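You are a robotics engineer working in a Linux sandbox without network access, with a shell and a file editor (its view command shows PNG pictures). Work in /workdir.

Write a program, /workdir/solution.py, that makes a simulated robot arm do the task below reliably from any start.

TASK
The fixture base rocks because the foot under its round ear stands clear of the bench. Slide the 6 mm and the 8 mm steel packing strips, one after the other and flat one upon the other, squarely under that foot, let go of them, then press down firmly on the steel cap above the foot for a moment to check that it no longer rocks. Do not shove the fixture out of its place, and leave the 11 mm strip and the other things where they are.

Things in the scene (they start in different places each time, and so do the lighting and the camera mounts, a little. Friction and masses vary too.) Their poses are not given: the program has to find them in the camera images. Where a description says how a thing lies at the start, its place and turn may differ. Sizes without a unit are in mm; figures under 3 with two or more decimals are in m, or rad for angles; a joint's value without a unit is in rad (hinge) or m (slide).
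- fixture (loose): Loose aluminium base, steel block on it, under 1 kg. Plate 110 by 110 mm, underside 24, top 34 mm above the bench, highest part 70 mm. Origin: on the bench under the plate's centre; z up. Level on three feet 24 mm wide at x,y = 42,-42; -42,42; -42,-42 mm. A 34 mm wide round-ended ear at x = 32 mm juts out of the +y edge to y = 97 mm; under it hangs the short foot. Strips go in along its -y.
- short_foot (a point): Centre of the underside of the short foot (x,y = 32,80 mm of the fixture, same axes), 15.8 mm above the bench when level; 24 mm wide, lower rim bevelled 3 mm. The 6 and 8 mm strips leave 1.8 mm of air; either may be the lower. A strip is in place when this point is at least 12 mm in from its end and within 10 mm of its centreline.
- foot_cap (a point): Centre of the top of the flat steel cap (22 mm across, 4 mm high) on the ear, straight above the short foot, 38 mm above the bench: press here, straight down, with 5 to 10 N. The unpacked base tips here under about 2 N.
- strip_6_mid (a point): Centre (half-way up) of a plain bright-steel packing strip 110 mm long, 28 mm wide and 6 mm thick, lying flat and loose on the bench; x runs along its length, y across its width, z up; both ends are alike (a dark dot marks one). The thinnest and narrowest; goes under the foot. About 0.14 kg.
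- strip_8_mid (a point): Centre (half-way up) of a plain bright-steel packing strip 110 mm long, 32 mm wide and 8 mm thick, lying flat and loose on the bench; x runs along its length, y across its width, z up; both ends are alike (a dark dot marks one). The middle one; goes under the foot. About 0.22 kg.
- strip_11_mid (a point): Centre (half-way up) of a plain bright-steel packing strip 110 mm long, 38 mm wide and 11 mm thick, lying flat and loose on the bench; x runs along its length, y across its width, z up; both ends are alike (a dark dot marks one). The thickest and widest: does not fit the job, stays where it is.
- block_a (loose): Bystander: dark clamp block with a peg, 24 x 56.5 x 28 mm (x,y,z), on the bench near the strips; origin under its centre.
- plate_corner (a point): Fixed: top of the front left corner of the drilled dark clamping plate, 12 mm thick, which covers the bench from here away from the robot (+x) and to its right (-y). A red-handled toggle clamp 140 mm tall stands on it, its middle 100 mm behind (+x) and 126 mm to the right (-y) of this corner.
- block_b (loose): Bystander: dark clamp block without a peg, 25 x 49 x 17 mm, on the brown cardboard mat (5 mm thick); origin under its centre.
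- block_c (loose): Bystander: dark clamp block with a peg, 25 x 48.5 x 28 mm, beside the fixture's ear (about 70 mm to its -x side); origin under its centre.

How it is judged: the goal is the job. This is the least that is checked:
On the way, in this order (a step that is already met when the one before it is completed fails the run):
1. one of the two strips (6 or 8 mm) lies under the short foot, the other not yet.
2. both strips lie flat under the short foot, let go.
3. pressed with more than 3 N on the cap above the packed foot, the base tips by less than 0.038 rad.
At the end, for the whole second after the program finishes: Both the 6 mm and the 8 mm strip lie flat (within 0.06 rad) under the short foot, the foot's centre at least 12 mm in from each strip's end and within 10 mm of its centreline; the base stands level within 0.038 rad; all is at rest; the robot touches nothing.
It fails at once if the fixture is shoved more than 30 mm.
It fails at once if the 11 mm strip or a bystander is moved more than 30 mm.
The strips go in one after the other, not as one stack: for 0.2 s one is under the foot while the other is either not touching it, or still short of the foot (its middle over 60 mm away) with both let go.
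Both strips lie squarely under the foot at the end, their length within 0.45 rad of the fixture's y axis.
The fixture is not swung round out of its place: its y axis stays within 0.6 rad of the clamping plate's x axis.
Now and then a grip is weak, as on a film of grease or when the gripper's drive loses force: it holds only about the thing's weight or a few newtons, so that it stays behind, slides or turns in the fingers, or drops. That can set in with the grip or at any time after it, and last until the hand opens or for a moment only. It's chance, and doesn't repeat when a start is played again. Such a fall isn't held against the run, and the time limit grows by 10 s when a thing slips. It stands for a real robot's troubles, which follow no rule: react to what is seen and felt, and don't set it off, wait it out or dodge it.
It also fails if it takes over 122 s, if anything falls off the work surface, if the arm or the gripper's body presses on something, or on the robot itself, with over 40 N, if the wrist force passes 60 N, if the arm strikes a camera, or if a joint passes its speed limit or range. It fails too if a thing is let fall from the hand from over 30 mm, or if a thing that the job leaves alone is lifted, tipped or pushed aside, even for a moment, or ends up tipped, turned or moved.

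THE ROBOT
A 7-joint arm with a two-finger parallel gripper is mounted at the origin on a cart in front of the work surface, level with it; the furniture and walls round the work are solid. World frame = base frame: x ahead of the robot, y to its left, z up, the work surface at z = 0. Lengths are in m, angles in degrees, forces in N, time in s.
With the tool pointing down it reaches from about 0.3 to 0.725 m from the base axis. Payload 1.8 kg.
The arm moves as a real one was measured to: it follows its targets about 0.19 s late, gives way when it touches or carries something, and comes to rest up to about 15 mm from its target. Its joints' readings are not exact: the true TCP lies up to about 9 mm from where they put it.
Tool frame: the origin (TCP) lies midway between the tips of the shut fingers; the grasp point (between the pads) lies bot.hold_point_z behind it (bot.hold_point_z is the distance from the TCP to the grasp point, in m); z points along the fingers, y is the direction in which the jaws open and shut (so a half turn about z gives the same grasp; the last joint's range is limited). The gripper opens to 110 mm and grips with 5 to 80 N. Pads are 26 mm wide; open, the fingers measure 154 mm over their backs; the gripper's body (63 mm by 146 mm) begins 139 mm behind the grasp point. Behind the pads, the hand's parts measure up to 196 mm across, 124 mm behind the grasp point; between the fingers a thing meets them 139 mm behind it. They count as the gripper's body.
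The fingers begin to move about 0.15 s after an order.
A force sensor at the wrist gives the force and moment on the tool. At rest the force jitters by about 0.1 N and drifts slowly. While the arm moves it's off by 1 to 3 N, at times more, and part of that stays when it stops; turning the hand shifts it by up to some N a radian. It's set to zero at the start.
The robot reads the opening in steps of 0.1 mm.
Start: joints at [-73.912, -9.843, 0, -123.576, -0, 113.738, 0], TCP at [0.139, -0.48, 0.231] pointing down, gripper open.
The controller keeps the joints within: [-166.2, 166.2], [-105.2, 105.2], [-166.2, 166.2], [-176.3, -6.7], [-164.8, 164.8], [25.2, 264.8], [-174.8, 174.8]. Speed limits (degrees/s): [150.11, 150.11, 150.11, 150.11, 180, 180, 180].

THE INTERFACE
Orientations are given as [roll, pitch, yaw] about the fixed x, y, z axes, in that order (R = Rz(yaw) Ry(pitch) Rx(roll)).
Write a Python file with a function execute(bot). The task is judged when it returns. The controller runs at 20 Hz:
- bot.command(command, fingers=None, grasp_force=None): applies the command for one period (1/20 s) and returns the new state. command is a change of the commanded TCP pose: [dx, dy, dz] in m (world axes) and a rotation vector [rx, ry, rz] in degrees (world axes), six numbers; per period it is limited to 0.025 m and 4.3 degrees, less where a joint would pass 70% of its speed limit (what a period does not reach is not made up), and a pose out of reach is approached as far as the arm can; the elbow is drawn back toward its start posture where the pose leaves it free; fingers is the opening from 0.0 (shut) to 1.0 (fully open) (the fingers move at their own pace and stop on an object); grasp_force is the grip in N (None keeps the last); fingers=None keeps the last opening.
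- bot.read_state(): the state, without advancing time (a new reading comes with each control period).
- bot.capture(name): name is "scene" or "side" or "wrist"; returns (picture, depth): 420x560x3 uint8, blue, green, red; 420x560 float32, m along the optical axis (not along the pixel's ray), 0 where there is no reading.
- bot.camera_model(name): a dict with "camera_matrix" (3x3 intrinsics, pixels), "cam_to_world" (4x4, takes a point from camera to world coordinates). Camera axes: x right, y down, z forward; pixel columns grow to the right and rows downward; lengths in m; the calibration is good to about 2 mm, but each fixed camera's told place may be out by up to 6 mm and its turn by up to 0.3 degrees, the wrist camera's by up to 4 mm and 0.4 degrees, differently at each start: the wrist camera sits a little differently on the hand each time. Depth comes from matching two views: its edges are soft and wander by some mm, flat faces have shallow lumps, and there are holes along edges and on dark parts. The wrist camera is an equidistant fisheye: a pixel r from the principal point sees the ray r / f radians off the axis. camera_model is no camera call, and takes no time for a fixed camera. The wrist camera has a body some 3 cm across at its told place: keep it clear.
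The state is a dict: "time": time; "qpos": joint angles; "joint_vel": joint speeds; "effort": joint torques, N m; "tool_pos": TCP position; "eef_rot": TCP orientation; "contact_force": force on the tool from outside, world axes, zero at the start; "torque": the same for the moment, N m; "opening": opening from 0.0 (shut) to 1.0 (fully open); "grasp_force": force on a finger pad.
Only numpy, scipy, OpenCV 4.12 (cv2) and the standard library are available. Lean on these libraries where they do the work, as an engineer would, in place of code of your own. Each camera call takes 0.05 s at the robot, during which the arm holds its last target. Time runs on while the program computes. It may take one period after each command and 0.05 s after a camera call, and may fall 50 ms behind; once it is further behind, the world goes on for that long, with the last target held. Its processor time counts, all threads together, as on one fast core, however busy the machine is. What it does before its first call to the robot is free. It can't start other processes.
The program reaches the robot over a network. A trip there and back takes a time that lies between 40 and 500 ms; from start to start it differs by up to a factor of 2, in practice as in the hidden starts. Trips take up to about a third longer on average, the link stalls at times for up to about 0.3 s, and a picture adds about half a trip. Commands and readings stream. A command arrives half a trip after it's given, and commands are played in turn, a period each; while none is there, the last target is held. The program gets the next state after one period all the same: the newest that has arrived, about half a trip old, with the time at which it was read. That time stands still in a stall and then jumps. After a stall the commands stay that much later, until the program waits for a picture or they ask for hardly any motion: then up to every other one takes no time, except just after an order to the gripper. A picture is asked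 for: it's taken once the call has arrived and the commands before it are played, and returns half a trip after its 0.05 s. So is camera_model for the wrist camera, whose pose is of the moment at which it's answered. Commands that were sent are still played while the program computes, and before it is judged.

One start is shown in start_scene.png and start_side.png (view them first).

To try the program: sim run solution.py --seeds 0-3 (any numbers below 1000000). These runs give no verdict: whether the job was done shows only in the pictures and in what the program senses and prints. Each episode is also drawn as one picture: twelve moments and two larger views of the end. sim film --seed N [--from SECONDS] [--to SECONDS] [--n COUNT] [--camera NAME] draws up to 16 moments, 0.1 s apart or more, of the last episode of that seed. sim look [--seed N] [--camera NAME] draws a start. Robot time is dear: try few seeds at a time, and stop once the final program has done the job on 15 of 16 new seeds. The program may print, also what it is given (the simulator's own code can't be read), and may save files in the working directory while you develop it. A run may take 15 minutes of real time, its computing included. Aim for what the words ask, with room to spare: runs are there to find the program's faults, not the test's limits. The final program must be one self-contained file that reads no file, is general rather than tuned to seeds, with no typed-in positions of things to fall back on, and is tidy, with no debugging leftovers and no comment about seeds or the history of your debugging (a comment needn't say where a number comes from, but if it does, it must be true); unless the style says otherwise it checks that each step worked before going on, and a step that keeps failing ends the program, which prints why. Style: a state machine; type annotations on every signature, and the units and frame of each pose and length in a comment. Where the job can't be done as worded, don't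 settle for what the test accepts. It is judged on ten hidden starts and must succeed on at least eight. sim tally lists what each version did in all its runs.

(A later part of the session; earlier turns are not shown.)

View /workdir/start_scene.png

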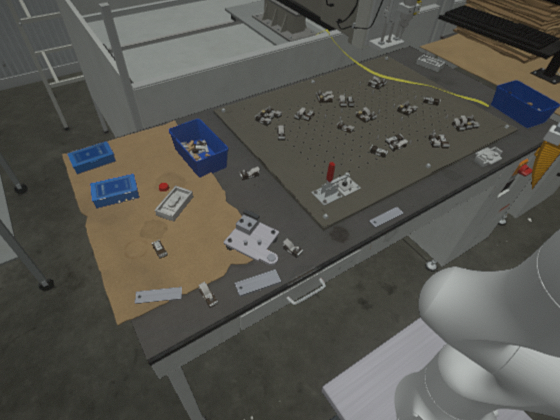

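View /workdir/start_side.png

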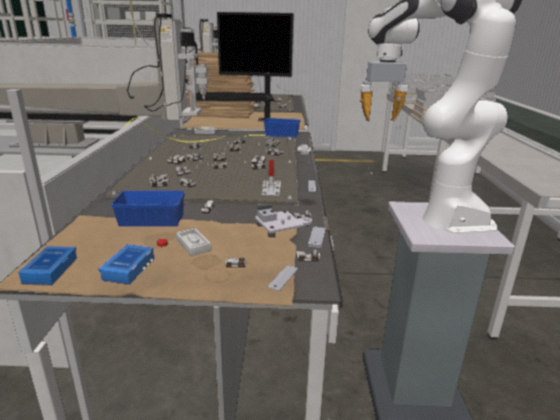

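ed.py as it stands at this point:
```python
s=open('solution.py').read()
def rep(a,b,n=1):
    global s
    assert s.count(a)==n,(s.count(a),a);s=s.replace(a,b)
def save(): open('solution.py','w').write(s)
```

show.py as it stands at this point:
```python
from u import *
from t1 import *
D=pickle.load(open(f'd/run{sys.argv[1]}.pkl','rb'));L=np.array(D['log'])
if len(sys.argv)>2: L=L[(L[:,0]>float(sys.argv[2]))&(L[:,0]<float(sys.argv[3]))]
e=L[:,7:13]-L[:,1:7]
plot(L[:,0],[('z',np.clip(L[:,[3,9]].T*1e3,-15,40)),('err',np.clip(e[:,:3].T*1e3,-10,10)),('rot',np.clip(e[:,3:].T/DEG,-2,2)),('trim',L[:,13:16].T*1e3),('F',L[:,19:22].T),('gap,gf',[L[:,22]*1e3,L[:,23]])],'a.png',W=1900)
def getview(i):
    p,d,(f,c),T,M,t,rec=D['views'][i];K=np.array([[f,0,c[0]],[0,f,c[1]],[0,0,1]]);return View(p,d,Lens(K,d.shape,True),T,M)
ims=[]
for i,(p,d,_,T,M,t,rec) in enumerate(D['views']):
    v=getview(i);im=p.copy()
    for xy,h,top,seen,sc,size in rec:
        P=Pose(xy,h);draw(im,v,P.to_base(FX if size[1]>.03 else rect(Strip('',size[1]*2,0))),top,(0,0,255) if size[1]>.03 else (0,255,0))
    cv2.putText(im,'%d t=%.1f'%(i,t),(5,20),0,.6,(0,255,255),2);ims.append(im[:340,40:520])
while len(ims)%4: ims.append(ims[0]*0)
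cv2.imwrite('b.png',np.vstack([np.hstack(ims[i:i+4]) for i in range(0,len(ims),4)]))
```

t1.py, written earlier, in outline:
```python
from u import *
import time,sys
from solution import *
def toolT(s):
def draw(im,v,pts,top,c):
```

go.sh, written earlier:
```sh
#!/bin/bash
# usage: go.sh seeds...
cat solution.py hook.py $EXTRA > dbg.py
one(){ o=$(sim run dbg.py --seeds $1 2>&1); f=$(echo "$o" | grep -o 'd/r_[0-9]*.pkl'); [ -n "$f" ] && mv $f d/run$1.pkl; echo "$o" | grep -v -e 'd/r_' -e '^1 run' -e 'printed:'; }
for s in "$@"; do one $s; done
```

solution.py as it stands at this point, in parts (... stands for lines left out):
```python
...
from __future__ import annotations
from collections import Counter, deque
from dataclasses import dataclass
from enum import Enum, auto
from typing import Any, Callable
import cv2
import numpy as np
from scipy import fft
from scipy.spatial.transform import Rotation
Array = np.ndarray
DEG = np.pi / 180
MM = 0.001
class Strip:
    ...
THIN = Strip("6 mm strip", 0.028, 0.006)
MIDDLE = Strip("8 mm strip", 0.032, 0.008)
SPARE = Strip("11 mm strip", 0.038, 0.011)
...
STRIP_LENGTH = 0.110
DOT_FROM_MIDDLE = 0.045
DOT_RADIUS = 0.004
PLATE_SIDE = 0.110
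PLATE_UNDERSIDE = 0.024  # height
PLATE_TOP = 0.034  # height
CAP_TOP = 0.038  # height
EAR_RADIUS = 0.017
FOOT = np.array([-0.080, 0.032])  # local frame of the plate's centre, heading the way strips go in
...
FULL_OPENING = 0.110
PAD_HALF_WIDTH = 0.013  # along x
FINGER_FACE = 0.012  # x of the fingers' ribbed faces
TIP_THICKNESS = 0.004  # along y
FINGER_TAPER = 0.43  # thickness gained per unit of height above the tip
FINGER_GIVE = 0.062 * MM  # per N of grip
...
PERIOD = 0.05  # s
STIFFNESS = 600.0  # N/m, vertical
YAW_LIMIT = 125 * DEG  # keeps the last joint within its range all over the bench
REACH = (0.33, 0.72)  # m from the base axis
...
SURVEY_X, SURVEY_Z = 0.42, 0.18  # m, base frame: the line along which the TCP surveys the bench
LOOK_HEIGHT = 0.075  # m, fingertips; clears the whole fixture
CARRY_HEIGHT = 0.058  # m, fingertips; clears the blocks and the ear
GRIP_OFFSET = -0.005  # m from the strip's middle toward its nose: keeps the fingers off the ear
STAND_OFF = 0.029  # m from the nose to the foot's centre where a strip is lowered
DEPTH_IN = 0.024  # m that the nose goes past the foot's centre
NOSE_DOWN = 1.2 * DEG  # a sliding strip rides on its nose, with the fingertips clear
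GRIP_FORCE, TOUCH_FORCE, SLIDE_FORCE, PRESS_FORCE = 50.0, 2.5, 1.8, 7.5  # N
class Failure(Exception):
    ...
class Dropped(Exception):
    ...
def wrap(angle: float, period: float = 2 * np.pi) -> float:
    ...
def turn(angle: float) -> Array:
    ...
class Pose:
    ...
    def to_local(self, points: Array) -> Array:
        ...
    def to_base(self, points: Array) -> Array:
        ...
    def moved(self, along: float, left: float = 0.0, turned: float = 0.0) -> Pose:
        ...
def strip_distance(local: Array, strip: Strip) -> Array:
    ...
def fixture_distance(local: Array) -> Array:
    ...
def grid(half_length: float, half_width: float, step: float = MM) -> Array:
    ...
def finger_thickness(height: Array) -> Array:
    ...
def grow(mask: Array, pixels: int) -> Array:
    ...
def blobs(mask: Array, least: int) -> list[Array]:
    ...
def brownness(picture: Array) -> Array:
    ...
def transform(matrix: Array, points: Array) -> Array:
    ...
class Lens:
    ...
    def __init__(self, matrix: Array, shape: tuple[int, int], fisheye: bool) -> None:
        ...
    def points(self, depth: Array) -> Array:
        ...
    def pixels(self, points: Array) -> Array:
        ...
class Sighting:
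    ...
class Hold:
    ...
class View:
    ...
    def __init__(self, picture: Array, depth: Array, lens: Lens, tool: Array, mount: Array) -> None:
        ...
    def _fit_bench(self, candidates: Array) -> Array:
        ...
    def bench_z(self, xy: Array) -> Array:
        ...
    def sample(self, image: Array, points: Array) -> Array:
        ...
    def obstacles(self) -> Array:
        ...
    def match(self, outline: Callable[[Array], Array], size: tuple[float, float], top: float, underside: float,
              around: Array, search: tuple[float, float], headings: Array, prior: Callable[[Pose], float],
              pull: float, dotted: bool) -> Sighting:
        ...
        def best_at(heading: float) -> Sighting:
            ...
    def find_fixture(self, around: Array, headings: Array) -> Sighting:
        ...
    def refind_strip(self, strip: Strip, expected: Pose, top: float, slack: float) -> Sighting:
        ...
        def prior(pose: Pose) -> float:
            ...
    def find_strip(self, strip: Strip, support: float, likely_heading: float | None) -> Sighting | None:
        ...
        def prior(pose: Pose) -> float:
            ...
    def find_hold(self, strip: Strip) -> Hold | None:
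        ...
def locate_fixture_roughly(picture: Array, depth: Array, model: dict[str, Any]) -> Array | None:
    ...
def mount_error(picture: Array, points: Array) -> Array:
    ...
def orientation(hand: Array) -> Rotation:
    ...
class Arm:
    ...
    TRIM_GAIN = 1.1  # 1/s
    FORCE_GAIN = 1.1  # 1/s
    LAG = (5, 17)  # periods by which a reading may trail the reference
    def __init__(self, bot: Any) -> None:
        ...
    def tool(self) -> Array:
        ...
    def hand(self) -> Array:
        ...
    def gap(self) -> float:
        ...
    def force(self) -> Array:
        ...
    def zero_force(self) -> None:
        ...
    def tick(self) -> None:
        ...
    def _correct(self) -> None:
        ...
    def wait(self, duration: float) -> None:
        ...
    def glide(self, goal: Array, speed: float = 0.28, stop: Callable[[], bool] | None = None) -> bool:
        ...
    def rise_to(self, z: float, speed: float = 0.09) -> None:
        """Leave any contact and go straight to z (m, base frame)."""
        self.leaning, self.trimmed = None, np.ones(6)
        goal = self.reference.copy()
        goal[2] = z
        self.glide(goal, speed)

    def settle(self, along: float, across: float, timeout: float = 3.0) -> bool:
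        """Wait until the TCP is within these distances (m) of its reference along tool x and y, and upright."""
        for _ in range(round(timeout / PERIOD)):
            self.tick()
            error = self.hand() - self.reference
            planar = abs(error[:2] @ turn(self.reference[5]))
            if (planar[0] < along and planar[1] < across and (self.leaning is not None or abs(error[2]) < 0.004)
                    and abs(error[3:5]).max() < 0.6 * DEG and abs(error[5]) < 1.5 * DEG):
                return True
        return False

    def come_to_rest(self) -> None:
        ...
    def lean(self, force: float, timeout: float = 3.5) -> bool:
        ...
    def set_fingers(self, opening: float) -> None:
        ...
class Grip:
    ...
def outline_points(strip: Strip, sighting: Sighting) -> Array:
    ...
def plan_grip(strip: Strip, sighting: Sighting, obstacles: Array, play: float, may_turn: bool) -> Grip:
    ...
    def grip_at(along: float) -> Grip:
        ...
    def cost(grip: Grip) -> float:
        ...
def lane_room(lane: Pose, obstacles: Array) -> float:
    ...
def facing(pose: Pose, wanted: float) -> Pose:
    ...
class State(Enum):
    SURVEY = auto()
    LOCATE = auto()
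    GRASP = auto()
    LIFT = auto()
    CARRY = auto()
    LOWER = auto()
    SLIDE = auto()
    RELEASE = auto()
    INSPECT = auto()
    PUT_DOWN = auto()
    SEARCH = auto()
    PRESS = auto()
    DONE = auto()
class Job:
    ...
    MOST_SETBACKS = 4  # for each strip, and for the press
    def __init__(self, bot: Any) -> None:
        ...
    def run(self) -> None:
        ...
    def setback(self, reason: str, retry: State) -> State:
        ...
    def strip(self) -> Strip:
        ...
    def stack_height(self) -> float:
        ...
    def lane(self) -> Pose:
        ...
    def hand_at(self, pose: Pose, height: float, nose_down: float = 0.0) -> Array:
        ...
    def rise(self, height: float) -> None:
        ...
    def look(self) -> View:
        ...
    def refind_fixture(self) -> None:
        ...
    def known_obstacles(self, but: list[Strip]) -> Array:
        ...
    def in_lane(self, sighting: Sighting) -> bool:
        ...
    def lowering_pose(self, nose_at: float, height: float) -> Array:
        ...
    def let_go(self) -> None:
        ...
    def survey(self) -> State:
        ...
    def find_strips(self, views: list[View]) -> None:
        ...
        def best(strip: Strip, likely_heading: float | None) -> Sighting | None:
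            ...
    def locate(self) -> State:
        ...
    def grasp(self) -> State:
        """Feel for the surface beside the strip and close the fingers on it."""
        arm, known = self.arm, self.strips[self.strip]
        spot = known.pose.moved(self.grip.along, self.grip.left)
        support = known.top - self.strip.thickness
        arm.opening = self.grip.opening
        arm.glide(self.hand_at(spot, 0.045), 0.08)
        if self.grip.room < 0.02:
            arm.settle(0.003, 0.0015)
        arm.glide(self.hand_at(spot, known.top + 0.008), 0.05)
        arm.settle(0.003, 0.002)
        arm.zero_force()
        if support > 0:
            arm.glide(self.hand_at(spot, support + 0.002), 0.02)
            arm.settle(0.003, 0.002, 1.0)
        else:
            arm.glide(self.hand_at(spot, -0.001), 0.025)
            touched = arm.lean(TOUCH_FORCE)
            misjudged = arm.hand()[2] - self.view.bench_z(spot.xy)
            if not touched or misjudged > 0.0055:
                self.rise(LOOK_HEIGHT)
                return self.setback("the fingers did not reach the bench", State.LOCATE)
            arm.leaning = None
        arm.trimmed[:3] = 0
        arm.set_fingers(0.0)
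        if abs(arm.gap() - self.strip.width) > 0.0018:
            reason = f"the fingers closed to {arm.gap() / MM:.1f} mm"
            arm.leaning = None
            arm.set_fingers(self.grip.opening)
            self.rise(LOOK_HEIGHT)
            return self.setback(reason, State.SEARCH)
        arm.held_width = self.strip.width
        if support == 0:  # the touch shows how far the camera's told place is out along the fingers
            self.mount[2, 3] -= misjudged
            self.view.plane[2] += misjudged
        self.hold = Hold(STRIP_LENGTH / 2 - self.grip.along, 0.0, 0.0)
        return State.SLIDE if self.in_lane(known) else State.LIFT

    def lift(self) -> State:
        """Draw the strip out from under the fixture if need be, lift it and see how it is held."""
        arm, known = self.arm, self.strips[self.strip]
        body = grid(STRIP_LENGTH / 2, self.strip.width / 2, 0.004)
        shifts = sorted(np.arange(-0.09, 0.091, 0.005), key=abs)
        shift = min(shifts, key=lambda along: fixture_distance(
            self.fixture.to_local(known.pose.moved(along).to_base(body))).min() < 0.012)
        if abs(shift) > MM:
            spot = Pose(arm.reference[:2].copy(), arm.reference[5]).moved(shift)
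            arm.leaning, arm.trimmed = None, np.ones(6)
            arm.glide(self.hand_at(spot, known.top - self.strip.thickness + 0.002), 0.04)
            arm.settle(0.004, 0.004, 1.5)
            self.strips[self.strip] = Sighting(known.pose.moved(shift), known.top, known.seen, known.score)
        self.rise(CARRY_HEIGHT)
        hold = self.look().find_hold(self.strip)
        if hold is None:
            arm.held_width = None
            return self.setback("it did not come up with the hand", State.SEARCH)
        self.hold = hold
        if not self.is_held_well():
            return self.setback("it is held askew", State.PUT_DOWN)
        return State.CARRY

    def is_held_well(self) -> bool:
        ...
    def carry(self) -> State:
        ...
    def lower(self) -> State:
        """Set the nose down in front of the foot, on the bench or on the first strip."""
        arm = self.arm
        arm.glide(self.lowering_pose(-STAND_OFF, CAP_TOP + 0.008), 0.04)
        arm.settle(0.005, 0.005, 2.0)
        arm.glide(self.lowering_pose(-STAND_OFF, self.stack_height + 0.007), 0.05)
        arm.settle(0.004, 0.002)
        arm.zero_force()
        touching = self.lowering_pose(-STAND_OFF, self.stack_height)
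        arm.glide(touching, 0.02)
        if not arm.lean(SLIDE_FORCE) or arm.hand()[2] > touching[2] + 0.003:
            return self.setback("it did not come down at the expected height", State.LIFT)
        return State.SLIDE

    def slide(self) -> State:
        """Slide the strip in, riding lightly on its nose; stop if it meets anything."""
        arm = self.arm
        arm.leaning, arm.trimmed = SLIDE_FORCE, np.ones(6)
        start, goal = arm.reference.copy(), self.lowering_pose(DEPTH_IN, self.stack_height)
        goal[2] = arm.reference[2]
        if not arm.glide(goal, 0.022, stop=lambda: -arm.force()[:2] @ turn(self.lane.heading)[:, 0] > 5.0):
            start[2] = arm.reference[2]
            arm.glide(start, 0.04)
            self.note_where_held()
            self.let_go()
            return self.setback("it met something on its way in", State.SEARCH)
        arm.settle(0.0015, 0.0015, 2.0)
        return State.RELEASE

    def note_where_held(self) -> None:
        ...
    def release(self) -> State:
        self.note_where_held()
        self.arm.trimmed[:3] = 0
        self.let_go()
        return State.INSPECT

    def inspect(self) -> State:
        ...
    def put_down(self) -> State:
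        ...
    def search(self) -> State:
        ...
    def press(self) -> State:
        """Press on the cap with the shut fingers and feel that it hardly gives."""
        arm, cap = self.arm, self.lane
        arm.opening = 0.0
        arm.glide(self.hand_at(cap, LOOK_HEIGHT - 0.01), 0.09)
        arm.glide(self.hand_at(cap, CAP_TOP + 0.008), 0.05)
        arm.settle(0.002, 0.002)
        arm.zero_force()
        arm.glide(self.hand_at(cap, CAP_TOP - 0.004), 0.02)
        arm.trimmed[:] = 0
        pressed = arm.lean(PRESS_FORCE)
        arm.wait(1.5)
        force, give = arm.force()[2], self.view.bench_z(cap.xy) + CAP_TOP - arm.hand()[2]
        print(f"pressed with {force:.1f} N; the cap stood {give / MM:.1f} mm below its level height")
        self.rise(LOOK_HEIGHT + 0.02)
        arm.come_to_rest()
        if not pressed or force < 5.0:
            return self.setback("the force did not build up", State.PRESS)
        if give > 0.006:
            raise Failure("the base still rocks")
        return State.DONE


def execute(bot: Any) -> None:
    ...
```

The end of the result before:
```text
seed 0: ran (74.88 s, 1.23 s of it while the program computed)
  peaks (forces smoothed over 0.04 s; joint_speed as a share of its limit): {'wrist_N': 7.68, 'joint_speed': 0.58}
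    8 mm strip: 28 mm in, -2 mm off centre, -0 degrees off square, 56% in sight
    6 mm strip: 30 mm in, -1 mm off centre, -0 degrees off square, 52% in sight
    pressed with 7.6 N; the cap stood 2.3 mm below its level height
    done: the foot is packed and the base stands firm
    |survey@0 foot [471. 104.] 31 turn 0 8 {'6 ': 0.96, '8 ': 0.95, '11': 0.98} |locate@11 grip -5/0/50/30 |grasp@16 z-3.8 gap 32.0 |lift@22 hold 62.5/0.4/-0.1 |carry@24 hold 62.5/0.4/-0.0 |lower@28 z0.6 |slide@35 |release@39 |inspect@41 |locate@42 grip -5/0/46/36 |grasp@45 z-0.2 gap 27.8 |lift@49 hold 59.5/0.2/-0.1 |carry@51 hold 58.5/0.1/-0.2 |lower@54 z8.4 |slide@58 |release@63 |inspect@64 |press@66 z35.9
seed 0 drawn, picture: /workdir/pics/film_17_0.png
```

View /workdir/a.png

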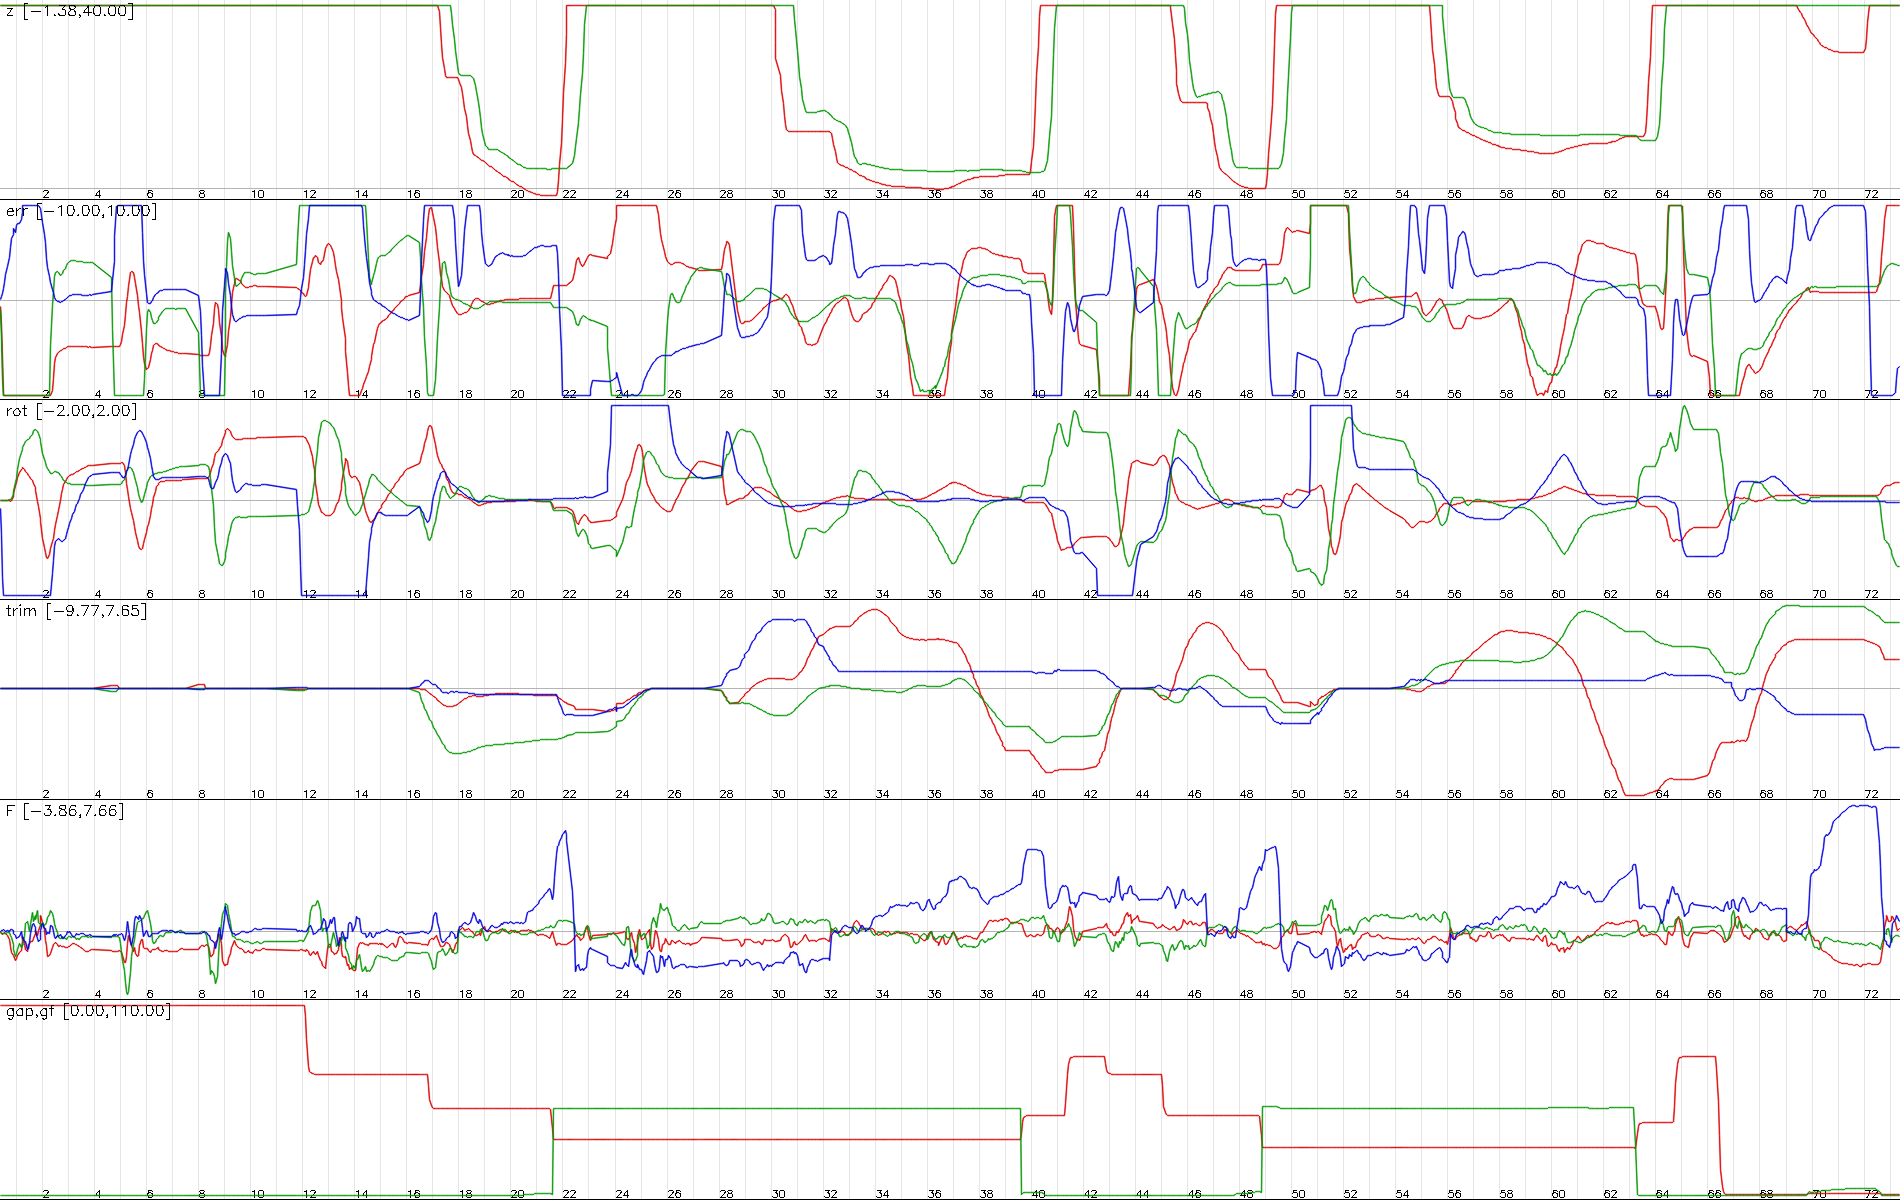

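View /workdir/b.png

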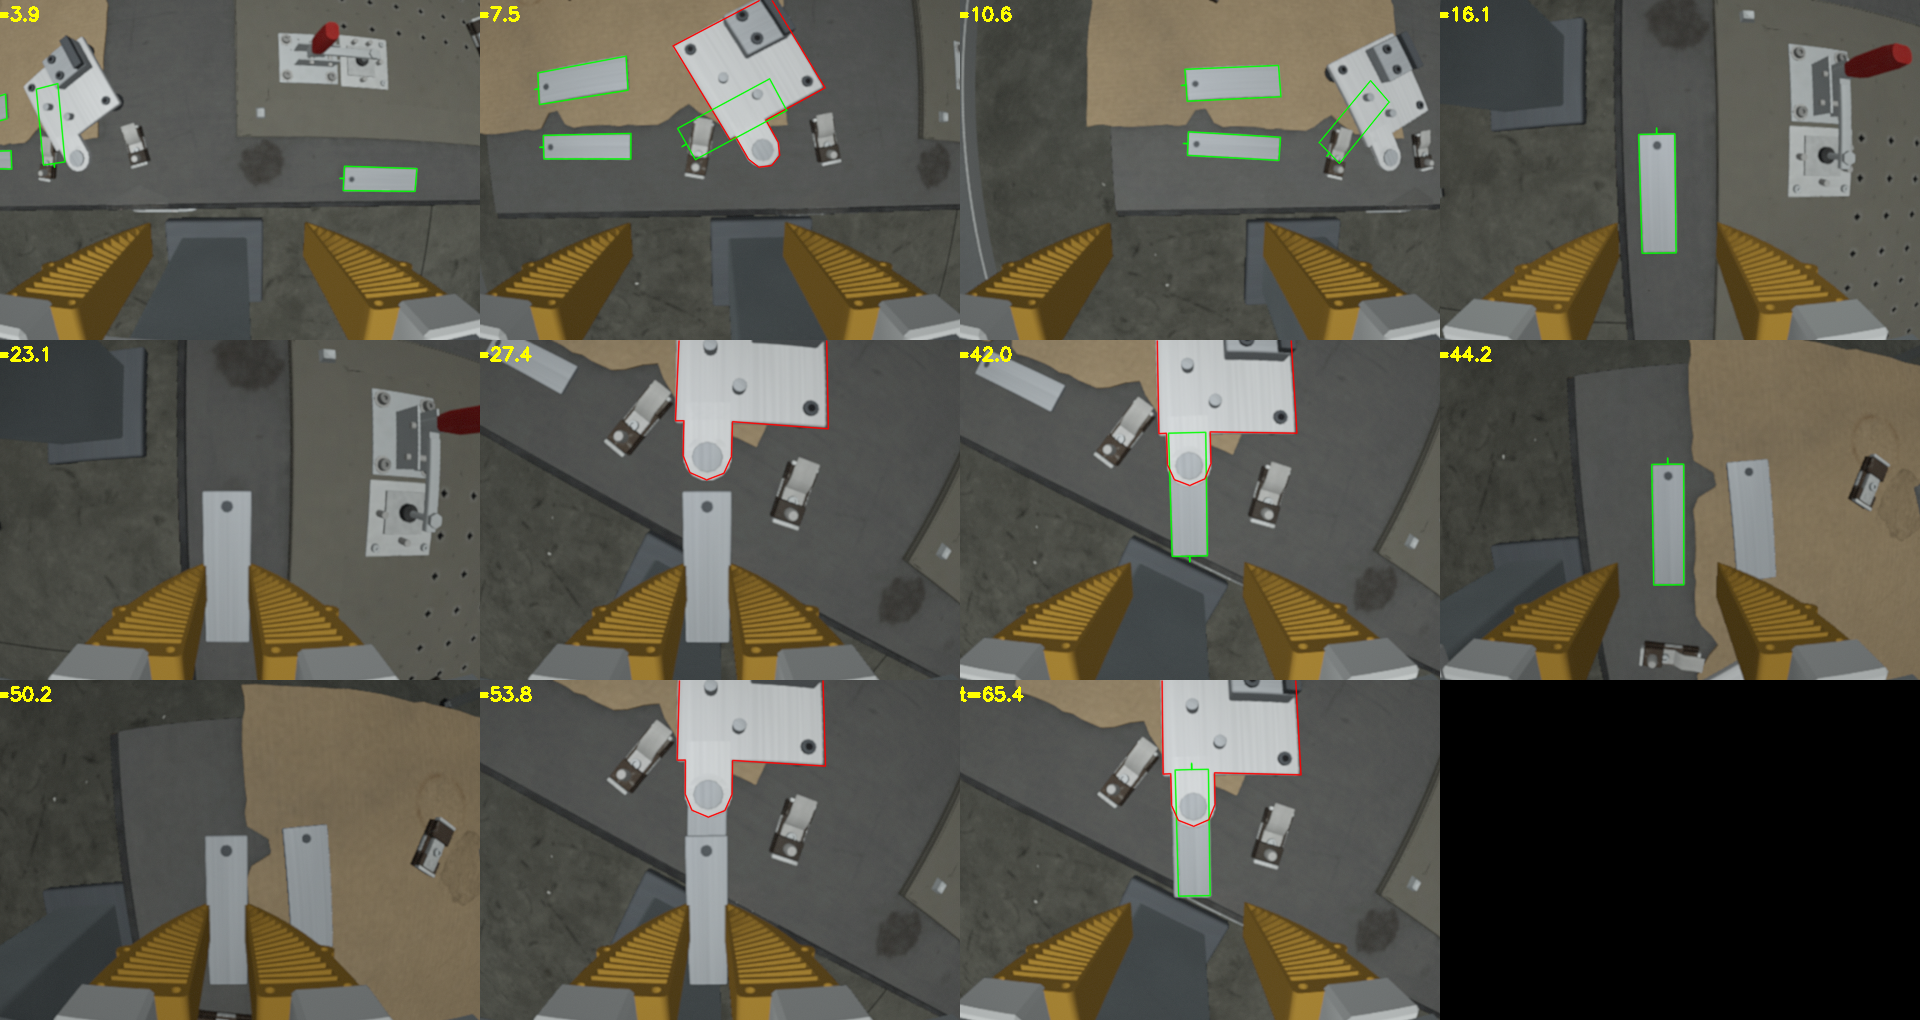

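```bash
cd /workdir; python3 - <<'E'
from ed import *
rep("""        start, goal = arm.reference.copy(), self.lowering_pose(DEPTH_IN, self.stack_height)
        goal[2] = arm.reference[2]
        if not arm.glide(goal, 0.022, stop=lambda: -arm.force()[:2] @ turn(self.lane.heading)[:, 0] > 5.0):
            start[2] = arm.reference[2]
            arm.glide(start, 0.04)
            self.note_where_held()
            self.let_go()
            return self.setback("it met something on its way in", State.SEARCH)
        arm.settle(0.0015, 0.0015, 2.0)
        return State.RELEASE
""","""        start, goal = arm.reference.copy(), self.lowering_pose(DEPTH_IN - 0.006, self.stack_height)
        goal[2] = start[2]
        inward = turn(self.lane.heading)[:, 0]

        def jammed() -> bool:
            return -arm.force()[:2] @ inward > 5.0

        arm.glide(goal, 0.025, stop=jammed)
        arm.wait(0.4)
        for _ in range(round(4.0 / PERIOD)):  # creep the last bit, since the arm tends to overshoot
            if jammed():
                break
            if self.lane.to_local(arm.hand()[:2])[0] + self.hold.nose > DEPTH_IN - 0.002:
                return State.RELEASE
            arm.reference[:2] += 0.005 * PERIOD * inward
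            arm.tick()
        start[2] = arm.reference[2]
        arm.glide(start, 0.04)
        arm.come_to_rest()
        self.note_where_held()
        self.let_go()
        return self.setback("it met something on its way in", State.SEARCH)
""")
rep("""        self.note_where_held()
        self.arm.trimmed[:3] = 0
        self.let_go()
""","""        self.arm.trimmed[:3] = 0
        self.note_where_held()
        self.let_go()
""")
rep("""        arm.glide(self.lowering_pose(-STAND_OFF, CAP_TOP + 0.008), 0.04)
        arm.settle(0.005, 0.005, 2.0)
        arm.glide(self.lowering_pose(-STAND_OFF, self.stack_height + 0.007), 0.05)
        arm.settle(0.004, 0.002)
""","""        arm.glide(self.lowering_pose(-STAND_OFF, CAP_TOP + 0.012), 0.04)
        arm.settle(0.005, 0.005, 0.012, 2.0)
        arm.glide(self.lowering_pose(-STAND_OFF, self.stack_height + 0.010), 0.04)
        arm.settle(0.005, 0.0025, 0.006)
""")
rep('''    def settle(self, along: float, across: float, timeout: float = 3.0) -> bool:
        """Wait until the TCP is within these distances (m) of its reference along tool x and y, and upright."""
''','''    def settle(self, along: float, across: float, upright: float, timeout: float = 3.0) -> bool:
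        """Wait until the TCP is within these distances (m) of its reference along tool x, y and z."""
''')
rep("""            if (planar[0] < along and planar[1] < across and (self.leaning is not None or abs(error[2]) < 0.004)
                    and abs(error[3:5]).max() < 0.6 * DEG and abs(error[5]) < 1.5 * DEG):
""","""            if (planar[0] < along and planar[1] < across and abs(error[2]) < upright
                    and abs(error[3:5]).max() < 0.9 * DEG and abs(error[5]) < 1.5 * DEG):
""")
rep("arm.settle(0.003, 0.0015)","arm.settle(0.003, 0.0015, 0.006)")
rep("arm.settle(0.003, 0.002)\n","arm.settle(0.003, 0.002, 0.005)\n")
rep("arm.settle(0.003, 0.002, 1.0)","arm.settle(0.003, 0.002, 0.001)")
rep("arm.settle(0.004, 0.004, 1.5)","arm.settle(0.004, 0.004, 0.004, 1.5)")
rep("arm.settle(0.002, 0.002)","arm.settle(0.002, 0.002, 0.004)")
save()
E
echo "Job.MOST_SETBACKS=2" > one.py; EXTRA=one.py ./go.sh 1 21 148 151
```

```text
seed 1: ran (64.84 s, 1.12 s of it while the program computed)
  peaks (forces smoothed over 0.04 s; joint_speed as a share of its limit): {'wrist_N': 8.38, 'joint_speed': 0.43}
    8 mm strip: 25 mm in, -0 mm off centre, -1 degrees off square, 56% in sight
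    6 mm strip: 27 mm in, 1 mm off centre, 1 degrees off square, 55% in sight
    pressed with 7.8 N; the cap stood 2.5 mm below its level height
    done: the foot is packed and the base stands firm
    |survey@0 foot [451.  55.] 9 turn 0 8 {'6 ': 0.18, '8 ': 0.96, '11': 0.97} |locate@11 grip -5/1/48/13 |grasp@15 z-1.4 gap 32.0 |lift@20 hold 60.0/-0.5/-0.2 |carry@22 hold 60.5/-0.6/-0.1 |lower@26 z0.0 |slide@30 |release@32 |inspect@34 |locate@36 grip -5/0/58/1000 |grasp@38 z-0.3 gap 27.7 |lift@42 hold 58.0/0.1/0.1 |carry@44 hold 57.5/0.0/0.1 |lower@47 z8.5 |slide@50 |release@53 |inspect@54 |press@56 z35.7
seed 1 drawn, picture: /workdir/pics/film_18_1.png
seed 21: ran (68.18 s, 1.12 s of it while the program computed)
  peaks (forces smoothed over 0.04 s; joint_speed as a share of its limit): {'wrist_N': 7.9, 'joint_speed': 0.46}
    8 mm strip: 24 mm in, -0 mm off centre, 1 degrees off square, 56% in sight
    6 mm strip: 26 mm in, -0 mm off centre, -0 degrees off square, 57% in sight
    pressed with 7.4 N; the cap stood 2.3 mm below its level height
    done: the foot is packed and the base stands firm
    |survey@0 foot [618.  70.] 8 turn 0 8 {'6 ': 0.64, '8 ': 0.36, '11': 0.96} |locate@11 grip -5/0/50/41 |grasp@14 z-1.9 gap 32.0 |lift@19 hold 60.5/0.3/0.1 |carry@20 hold 60.5/0.4/0.2 |lower@23 z0.7 |slide@28 |release@32 |inspect@33 |locate@34 grip -5/0/46/1000 |grasp@38 z0.4 gap 27.8 |lift@43 hold 61.0/-0.4/-0.1 |carry@44 hold 60.0/-0.4/-0.1 |lower@48 z8.3 |slide@53 |release@56 |inspect@57 |press@59 z35.8
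seed 21 drawn, picture: /workdir/pics/film_19_21.png
seed 148: ran (68.37 s, 1.21 s of it while the program computed)
  peaks (forces smoothed over 0.04 s; joint_speed as a share of its limit): {'wrist_N': 8.2, 'joint_speed': 0.46}
    8 mm strip: 24 mm in, -1 mm off centre, -1 degrees off square, 36% in sight
    6 mm strip: 25 mm in, -1 mm off centre, -1 degrees off square, 36% in sight
    pressed with 7.5 N; the cap stood 2.8 mm below its level height
    done: the foot is packed and the base stands firm
    |survey@0 foot [535.  97.] -4 turn 0 8 {'6 ': 0.48, '8 ': 0.97, '11': 0.97} |locate@11 grip -5/0/50/1000 |grasp@14 z-2.4 gap 32.0 |lift@19 hold 59.0/-0.1/-0.1 |carry@21 hold 59.0/-0.1/-0.1 |lower@24 z0.4 |slide@29 |release@31 |inspect@33 |locate@34 grip -2/0/46/17 |grasp@37 z0.0 gap 27.7 |lift@41 hold 59.0/-0.1/-0.3 |carry@45 hold 59.5/-0.1/-0.3 |lower@49 z8.4 |slide@54 |release@56 |inspect@58 |press@59 z35.3
seed 148 drawn, picture: /workdir/pics/film_20_148.png
seed 151: ran (73.72 s, 1.07 s of it while the program computed)
  peaks (forces smoothed over 0.04 s; joint_speed as a share of its limit): {'wrist_N': 8.17, 'joint_speed': 0.59}
    8 mm strip: 26 mm in, -1 mm off centre, 0 degrees off square, 28% in sight
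    6 mm strip: 25 mm in, -3 mm off centre, -0 degrees off square, 44% in sight
    pressed with 7.6 N; the cap stood 2.4 mm below its level height
    done: the foot is packed and the base stands firm
    |survey@0 foot [597.  76.] 0 turn 0 8 {'6 ': 0.55, '8 ': 0.97, '11': 0.97} |locate@12 grip -5/0/50/29 |grasp@17 z-3.1 gap 32.0 |lift@23 hold 62.5/-0.1/-0.0 |carry@25 hold 62.0/-0.1/0.0 |lower@30 z0.2 |slide@34 |release@38 |inspect@39 |locate@41 grip -5/0/46/1000 |grasp@44 z-0.3 gap 27.7 |lift@49 hold 63.0/-0.0/-0.2 |carry@51 hold 62.0/-0.0/-0.2 |lower@54 z8.5 |slide@58 |release@61 |inspect@62 |press@64 z35.7
seed 151 drawn, picture: /workdir/pics/film_21_151.png
```

```bash
cd /workdir; python3 show.py 1; cp b.png b1.png; python3 show.py 148
```

View /workdir/b1.png

View /workdir/b.png

View /workdir/pics/film_18_1.png

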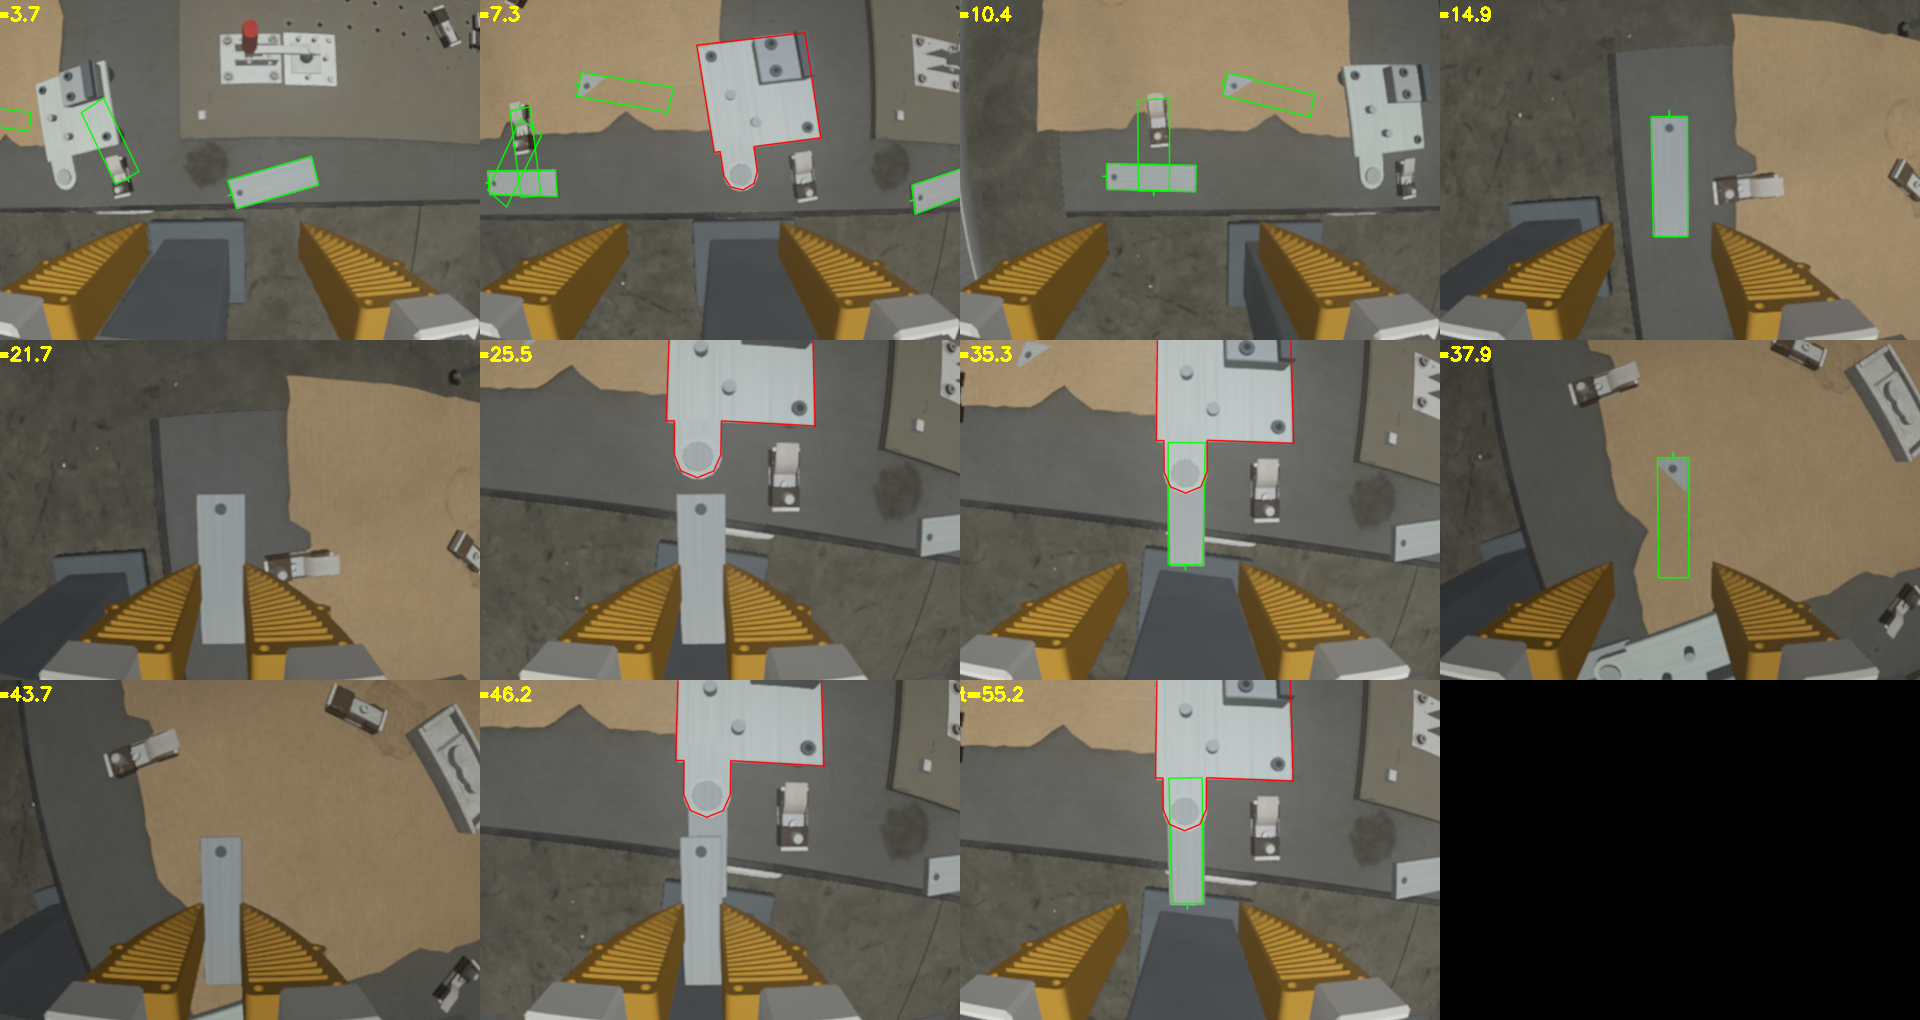

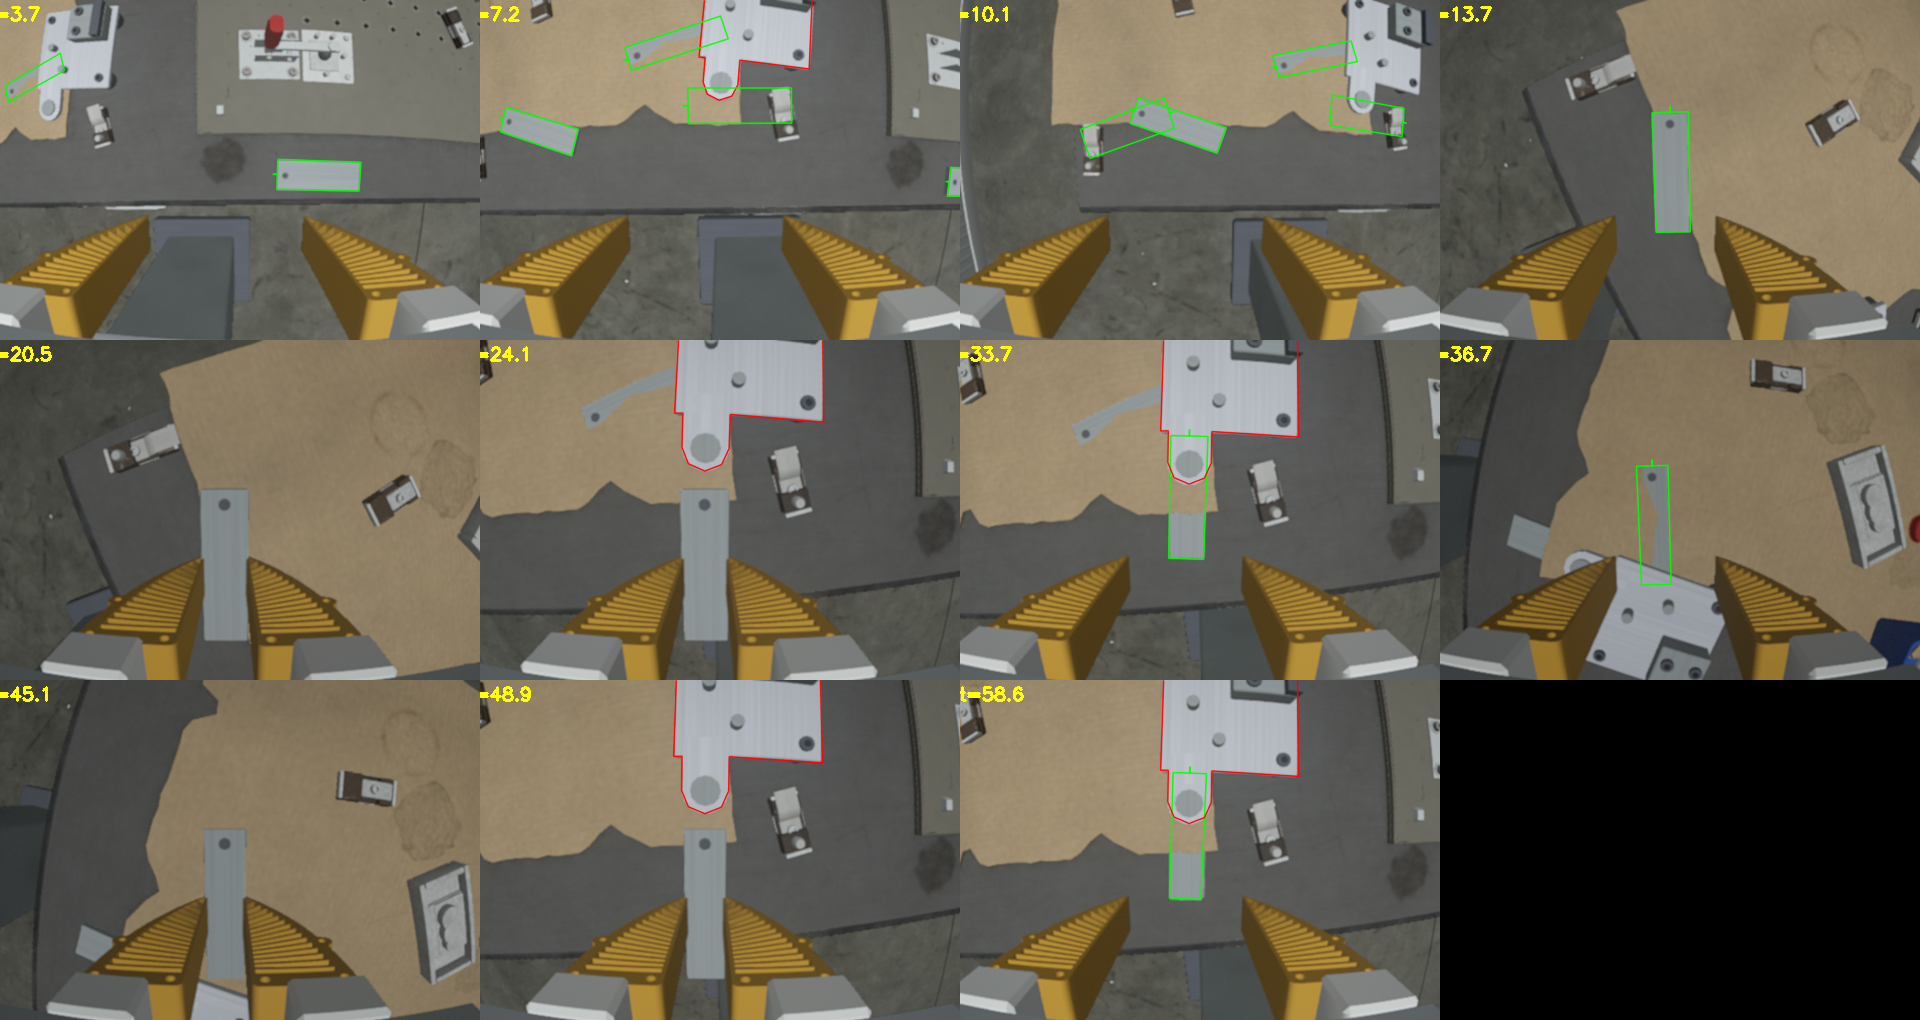

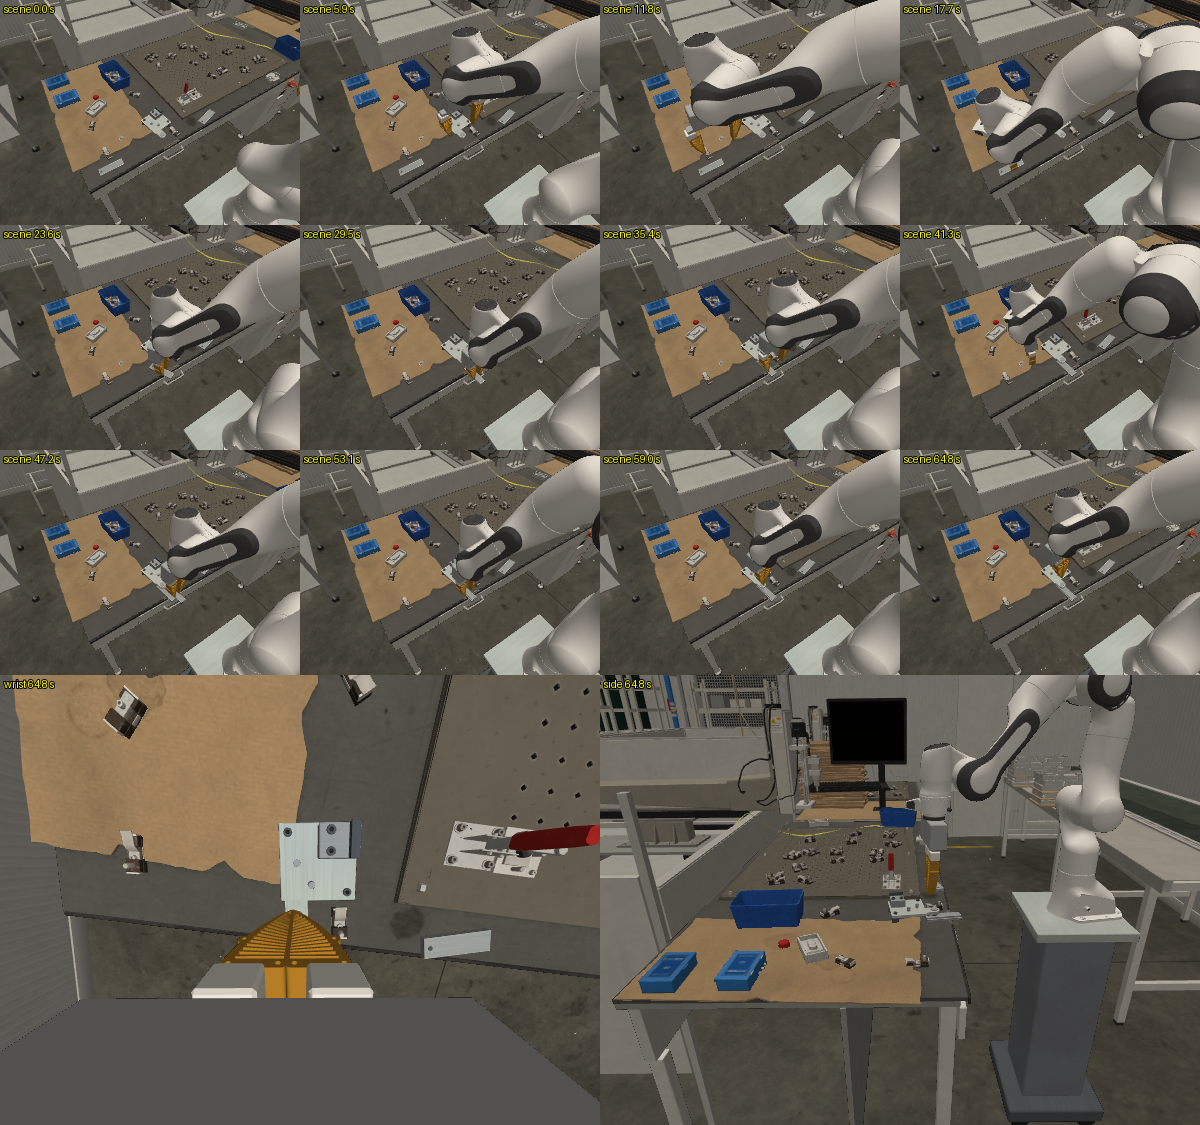

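```bash
cd /workdir; cat > ld.py <<'E'
from t1 import *
def load(s): return pickle.load(open(f'd/run{s}.pkl','rb'))
def getview(D,i):
    p,d,(f,c),T,M,t,rec=D['views'][i];K=np.array([[f,0,c[0]],[0,f,c[1]],[0,0,1]]);return View(p,d,Lens(K,d.shape,True),T,M)
E
python3 - <<'E'
from ld import *
for s in (0,1,21,148,151):
    D=load(s);L=np.array(D['log'])
    for t,n in D['ev']:
        if n in('lift','release'):
            l=L[(L[:,0]>=t)&(L[:,0]<t+3)];z=l[:,9]-l[0,9];k=[np.argmax(z>h) for h in (.005,.015,.03)]
            print(s,n,[((l[i,7:9]-l[0,7:9])*1e3) for i in k])
D=load(1);v=getview(D,1);xy,h=D['views'][1][6][0][:2];o=v.obstacles();l=Pose(xy,h).to_local(o[:,:2])
im=np.zeros((260,260),np.float32);k=(abs(l).max(1)<.129);ij=((.13-l[k])*1e3).astype(int);np.maximum.at(im,(ij[:,0],ij[:,1]),o[k,2]);im=cv2.dilate(im,np.ones((2,2)))
print(np.round(im.reshape(26,10,26,10).max((1,3))*1e3).astype(int)[6:25,4:26])
E
```

```text
0 lift [array([ 2.6, -1.8]), array([ 2.3, -1.3]), array([ 2.4, -0.9])]
0 release [array([-5.5, -2.7]), array([-6.2, -3.4]), array([-5.8, -3.7])]
0 lift [array([3.3, 0.7]), array([3.9, 0.4]), array([ 3.5, -0.6])]
0 release [array([-8. , -0.6]), array([-8.1, -0.9]), array([-7., -1.])]
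1 lift [array([2.7, 1. ]), array([3.6, 0.8]), array([3.5, 0.2])]
1 release [array([3.7, 0.3]), array([3.9, 0.3]), array([4.2, 0.3])]
1 lift [array([2.6, 1. ]), array([2.7, 1. ]), array([2.4, 0.7])]
1 release [array([-0.1, -0.3]), array([ 0.4, -0.1]), array([1.2, 0.2])]
21 lift [array([2.5, 0.9]), array([2.4, 1.3]), array([2.1, 1.6])]
21 release [array([4.6, 0. ]), array([ 6.2, -0.2]), array([ 7.4, -0.6])]
21 lift [array([3.6, 1.8]), array([5.2, 2.5]), array([5.5, 2.5])]
21 release [array([4.6, 0.7]), array([6. , 0.9]), array([7. , 1.2])]
148 lift [array([4.4, 0.5]), array([5.1, 0.3]), array([ 4.9, -0. ])]
148 release [array([1.6, 0.1]), array([2. , 0.4]), array([2.5, 0.8])]
148 lift [array([0., 0.]), array([0., 0.]), array([0., 0.])]
148 release [array([-0.1, -0.3]), array([0.7, 0.1]), array([1.4, 0.5])]
151 lift [array([ 2. , -1.7]), array([ 3.2, -2.3]), array([ 3.9, -2.6])]
151 release [array([ 6. , -0.5]), array([ 6.9, -0.5]), array([ 8. , -0.6])]
151 lift [array([6. , 1.2]), array([9.2, 1.7]), array([10.7,  1.8])]
151 release [array([ 3.1, -1. ]), array([ 4.2, -0.5]), array([ 4.6, -0.3])]
[[ 0  0  0  0  0  0 13 13 12 20 14 22 23 16 22 21  8  0  0  0  0  0]
 [ 0  0  0 34 34 34 34 34 36 46 47 49 49 63 55 26 11  0  0  0  0  0]
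 [ 0  0  0 35 40 39 35 34 58 63 63 60 70 71 56 34 15  0  0  0  0  0]
 [ 0  0  0 35 40 40 35 35 58 63 64 60 70 70 61 13 13  0  0  0  0  0]
 [ 0  0  0 34 34 35 35 34 58 59 60 59 71 71 61 33 12  0  0  0  0  0]
 [ 0  0  0 34 35 35 35 35 58 63 63 60 71 71 59 33 10  0  0  0  0  0]
 [ 0  0  0 35 35 49 49 35 58 62 63 59 71 71 52 27  0  0  0  0  0  0]
 [ 0  0  0 35 35 49 49 35 35 35 35 35 35 35 34 18  0  0  0  0  0  0]
 [ 0  0  0 34 35 35 35 35 35 35 35 35 35 35 35 18  0  0  0  0  0  0]
 [ 0  0  0 34 35 35 35 48 48 35 35 35 35 35 34 18  0  0  0  0  0  0]
 [ 0  0  0 34 35 35 35 48 48 35 35 35 39 39 35 18  0  0  0  0  0  0]
 [ 0  0  0 35 35 35 35 35 35 35 35 35 39 39 36 18  0  0  0  0  0  0]
 [ 0  0  0 35 35 35 35 35 34 35 35 34 34 36 34 18  0  0  0  0  0 11]
 [ 0  0  0 10 35 35 35 35  9  4  8  6 14 20  7  4  0  0  0  0  0  8]
 [ 0  0  0  9 38 39 38 36  7  0  0 20 21 21 13  0  0  0  0  0  0  0]
 [ 0  0  0  9 38 39 39 36  6  0  0 19 20 20 11  0  0  0  0  0  0  0]
 [ 0  0  0  4 34 38 38 33  0  0  0 14 15 15  7  0  0  0  0  0  0  0]
 [ 0  0  0  0 13 16 23 11  0  0  0 17 27 26 15  0  0  0  0  0  0  0]
 [ 0  0  0  0  0  0  0  0  0  0  0 17 28 26 15  0  0  0  0  0  0  0]]
```

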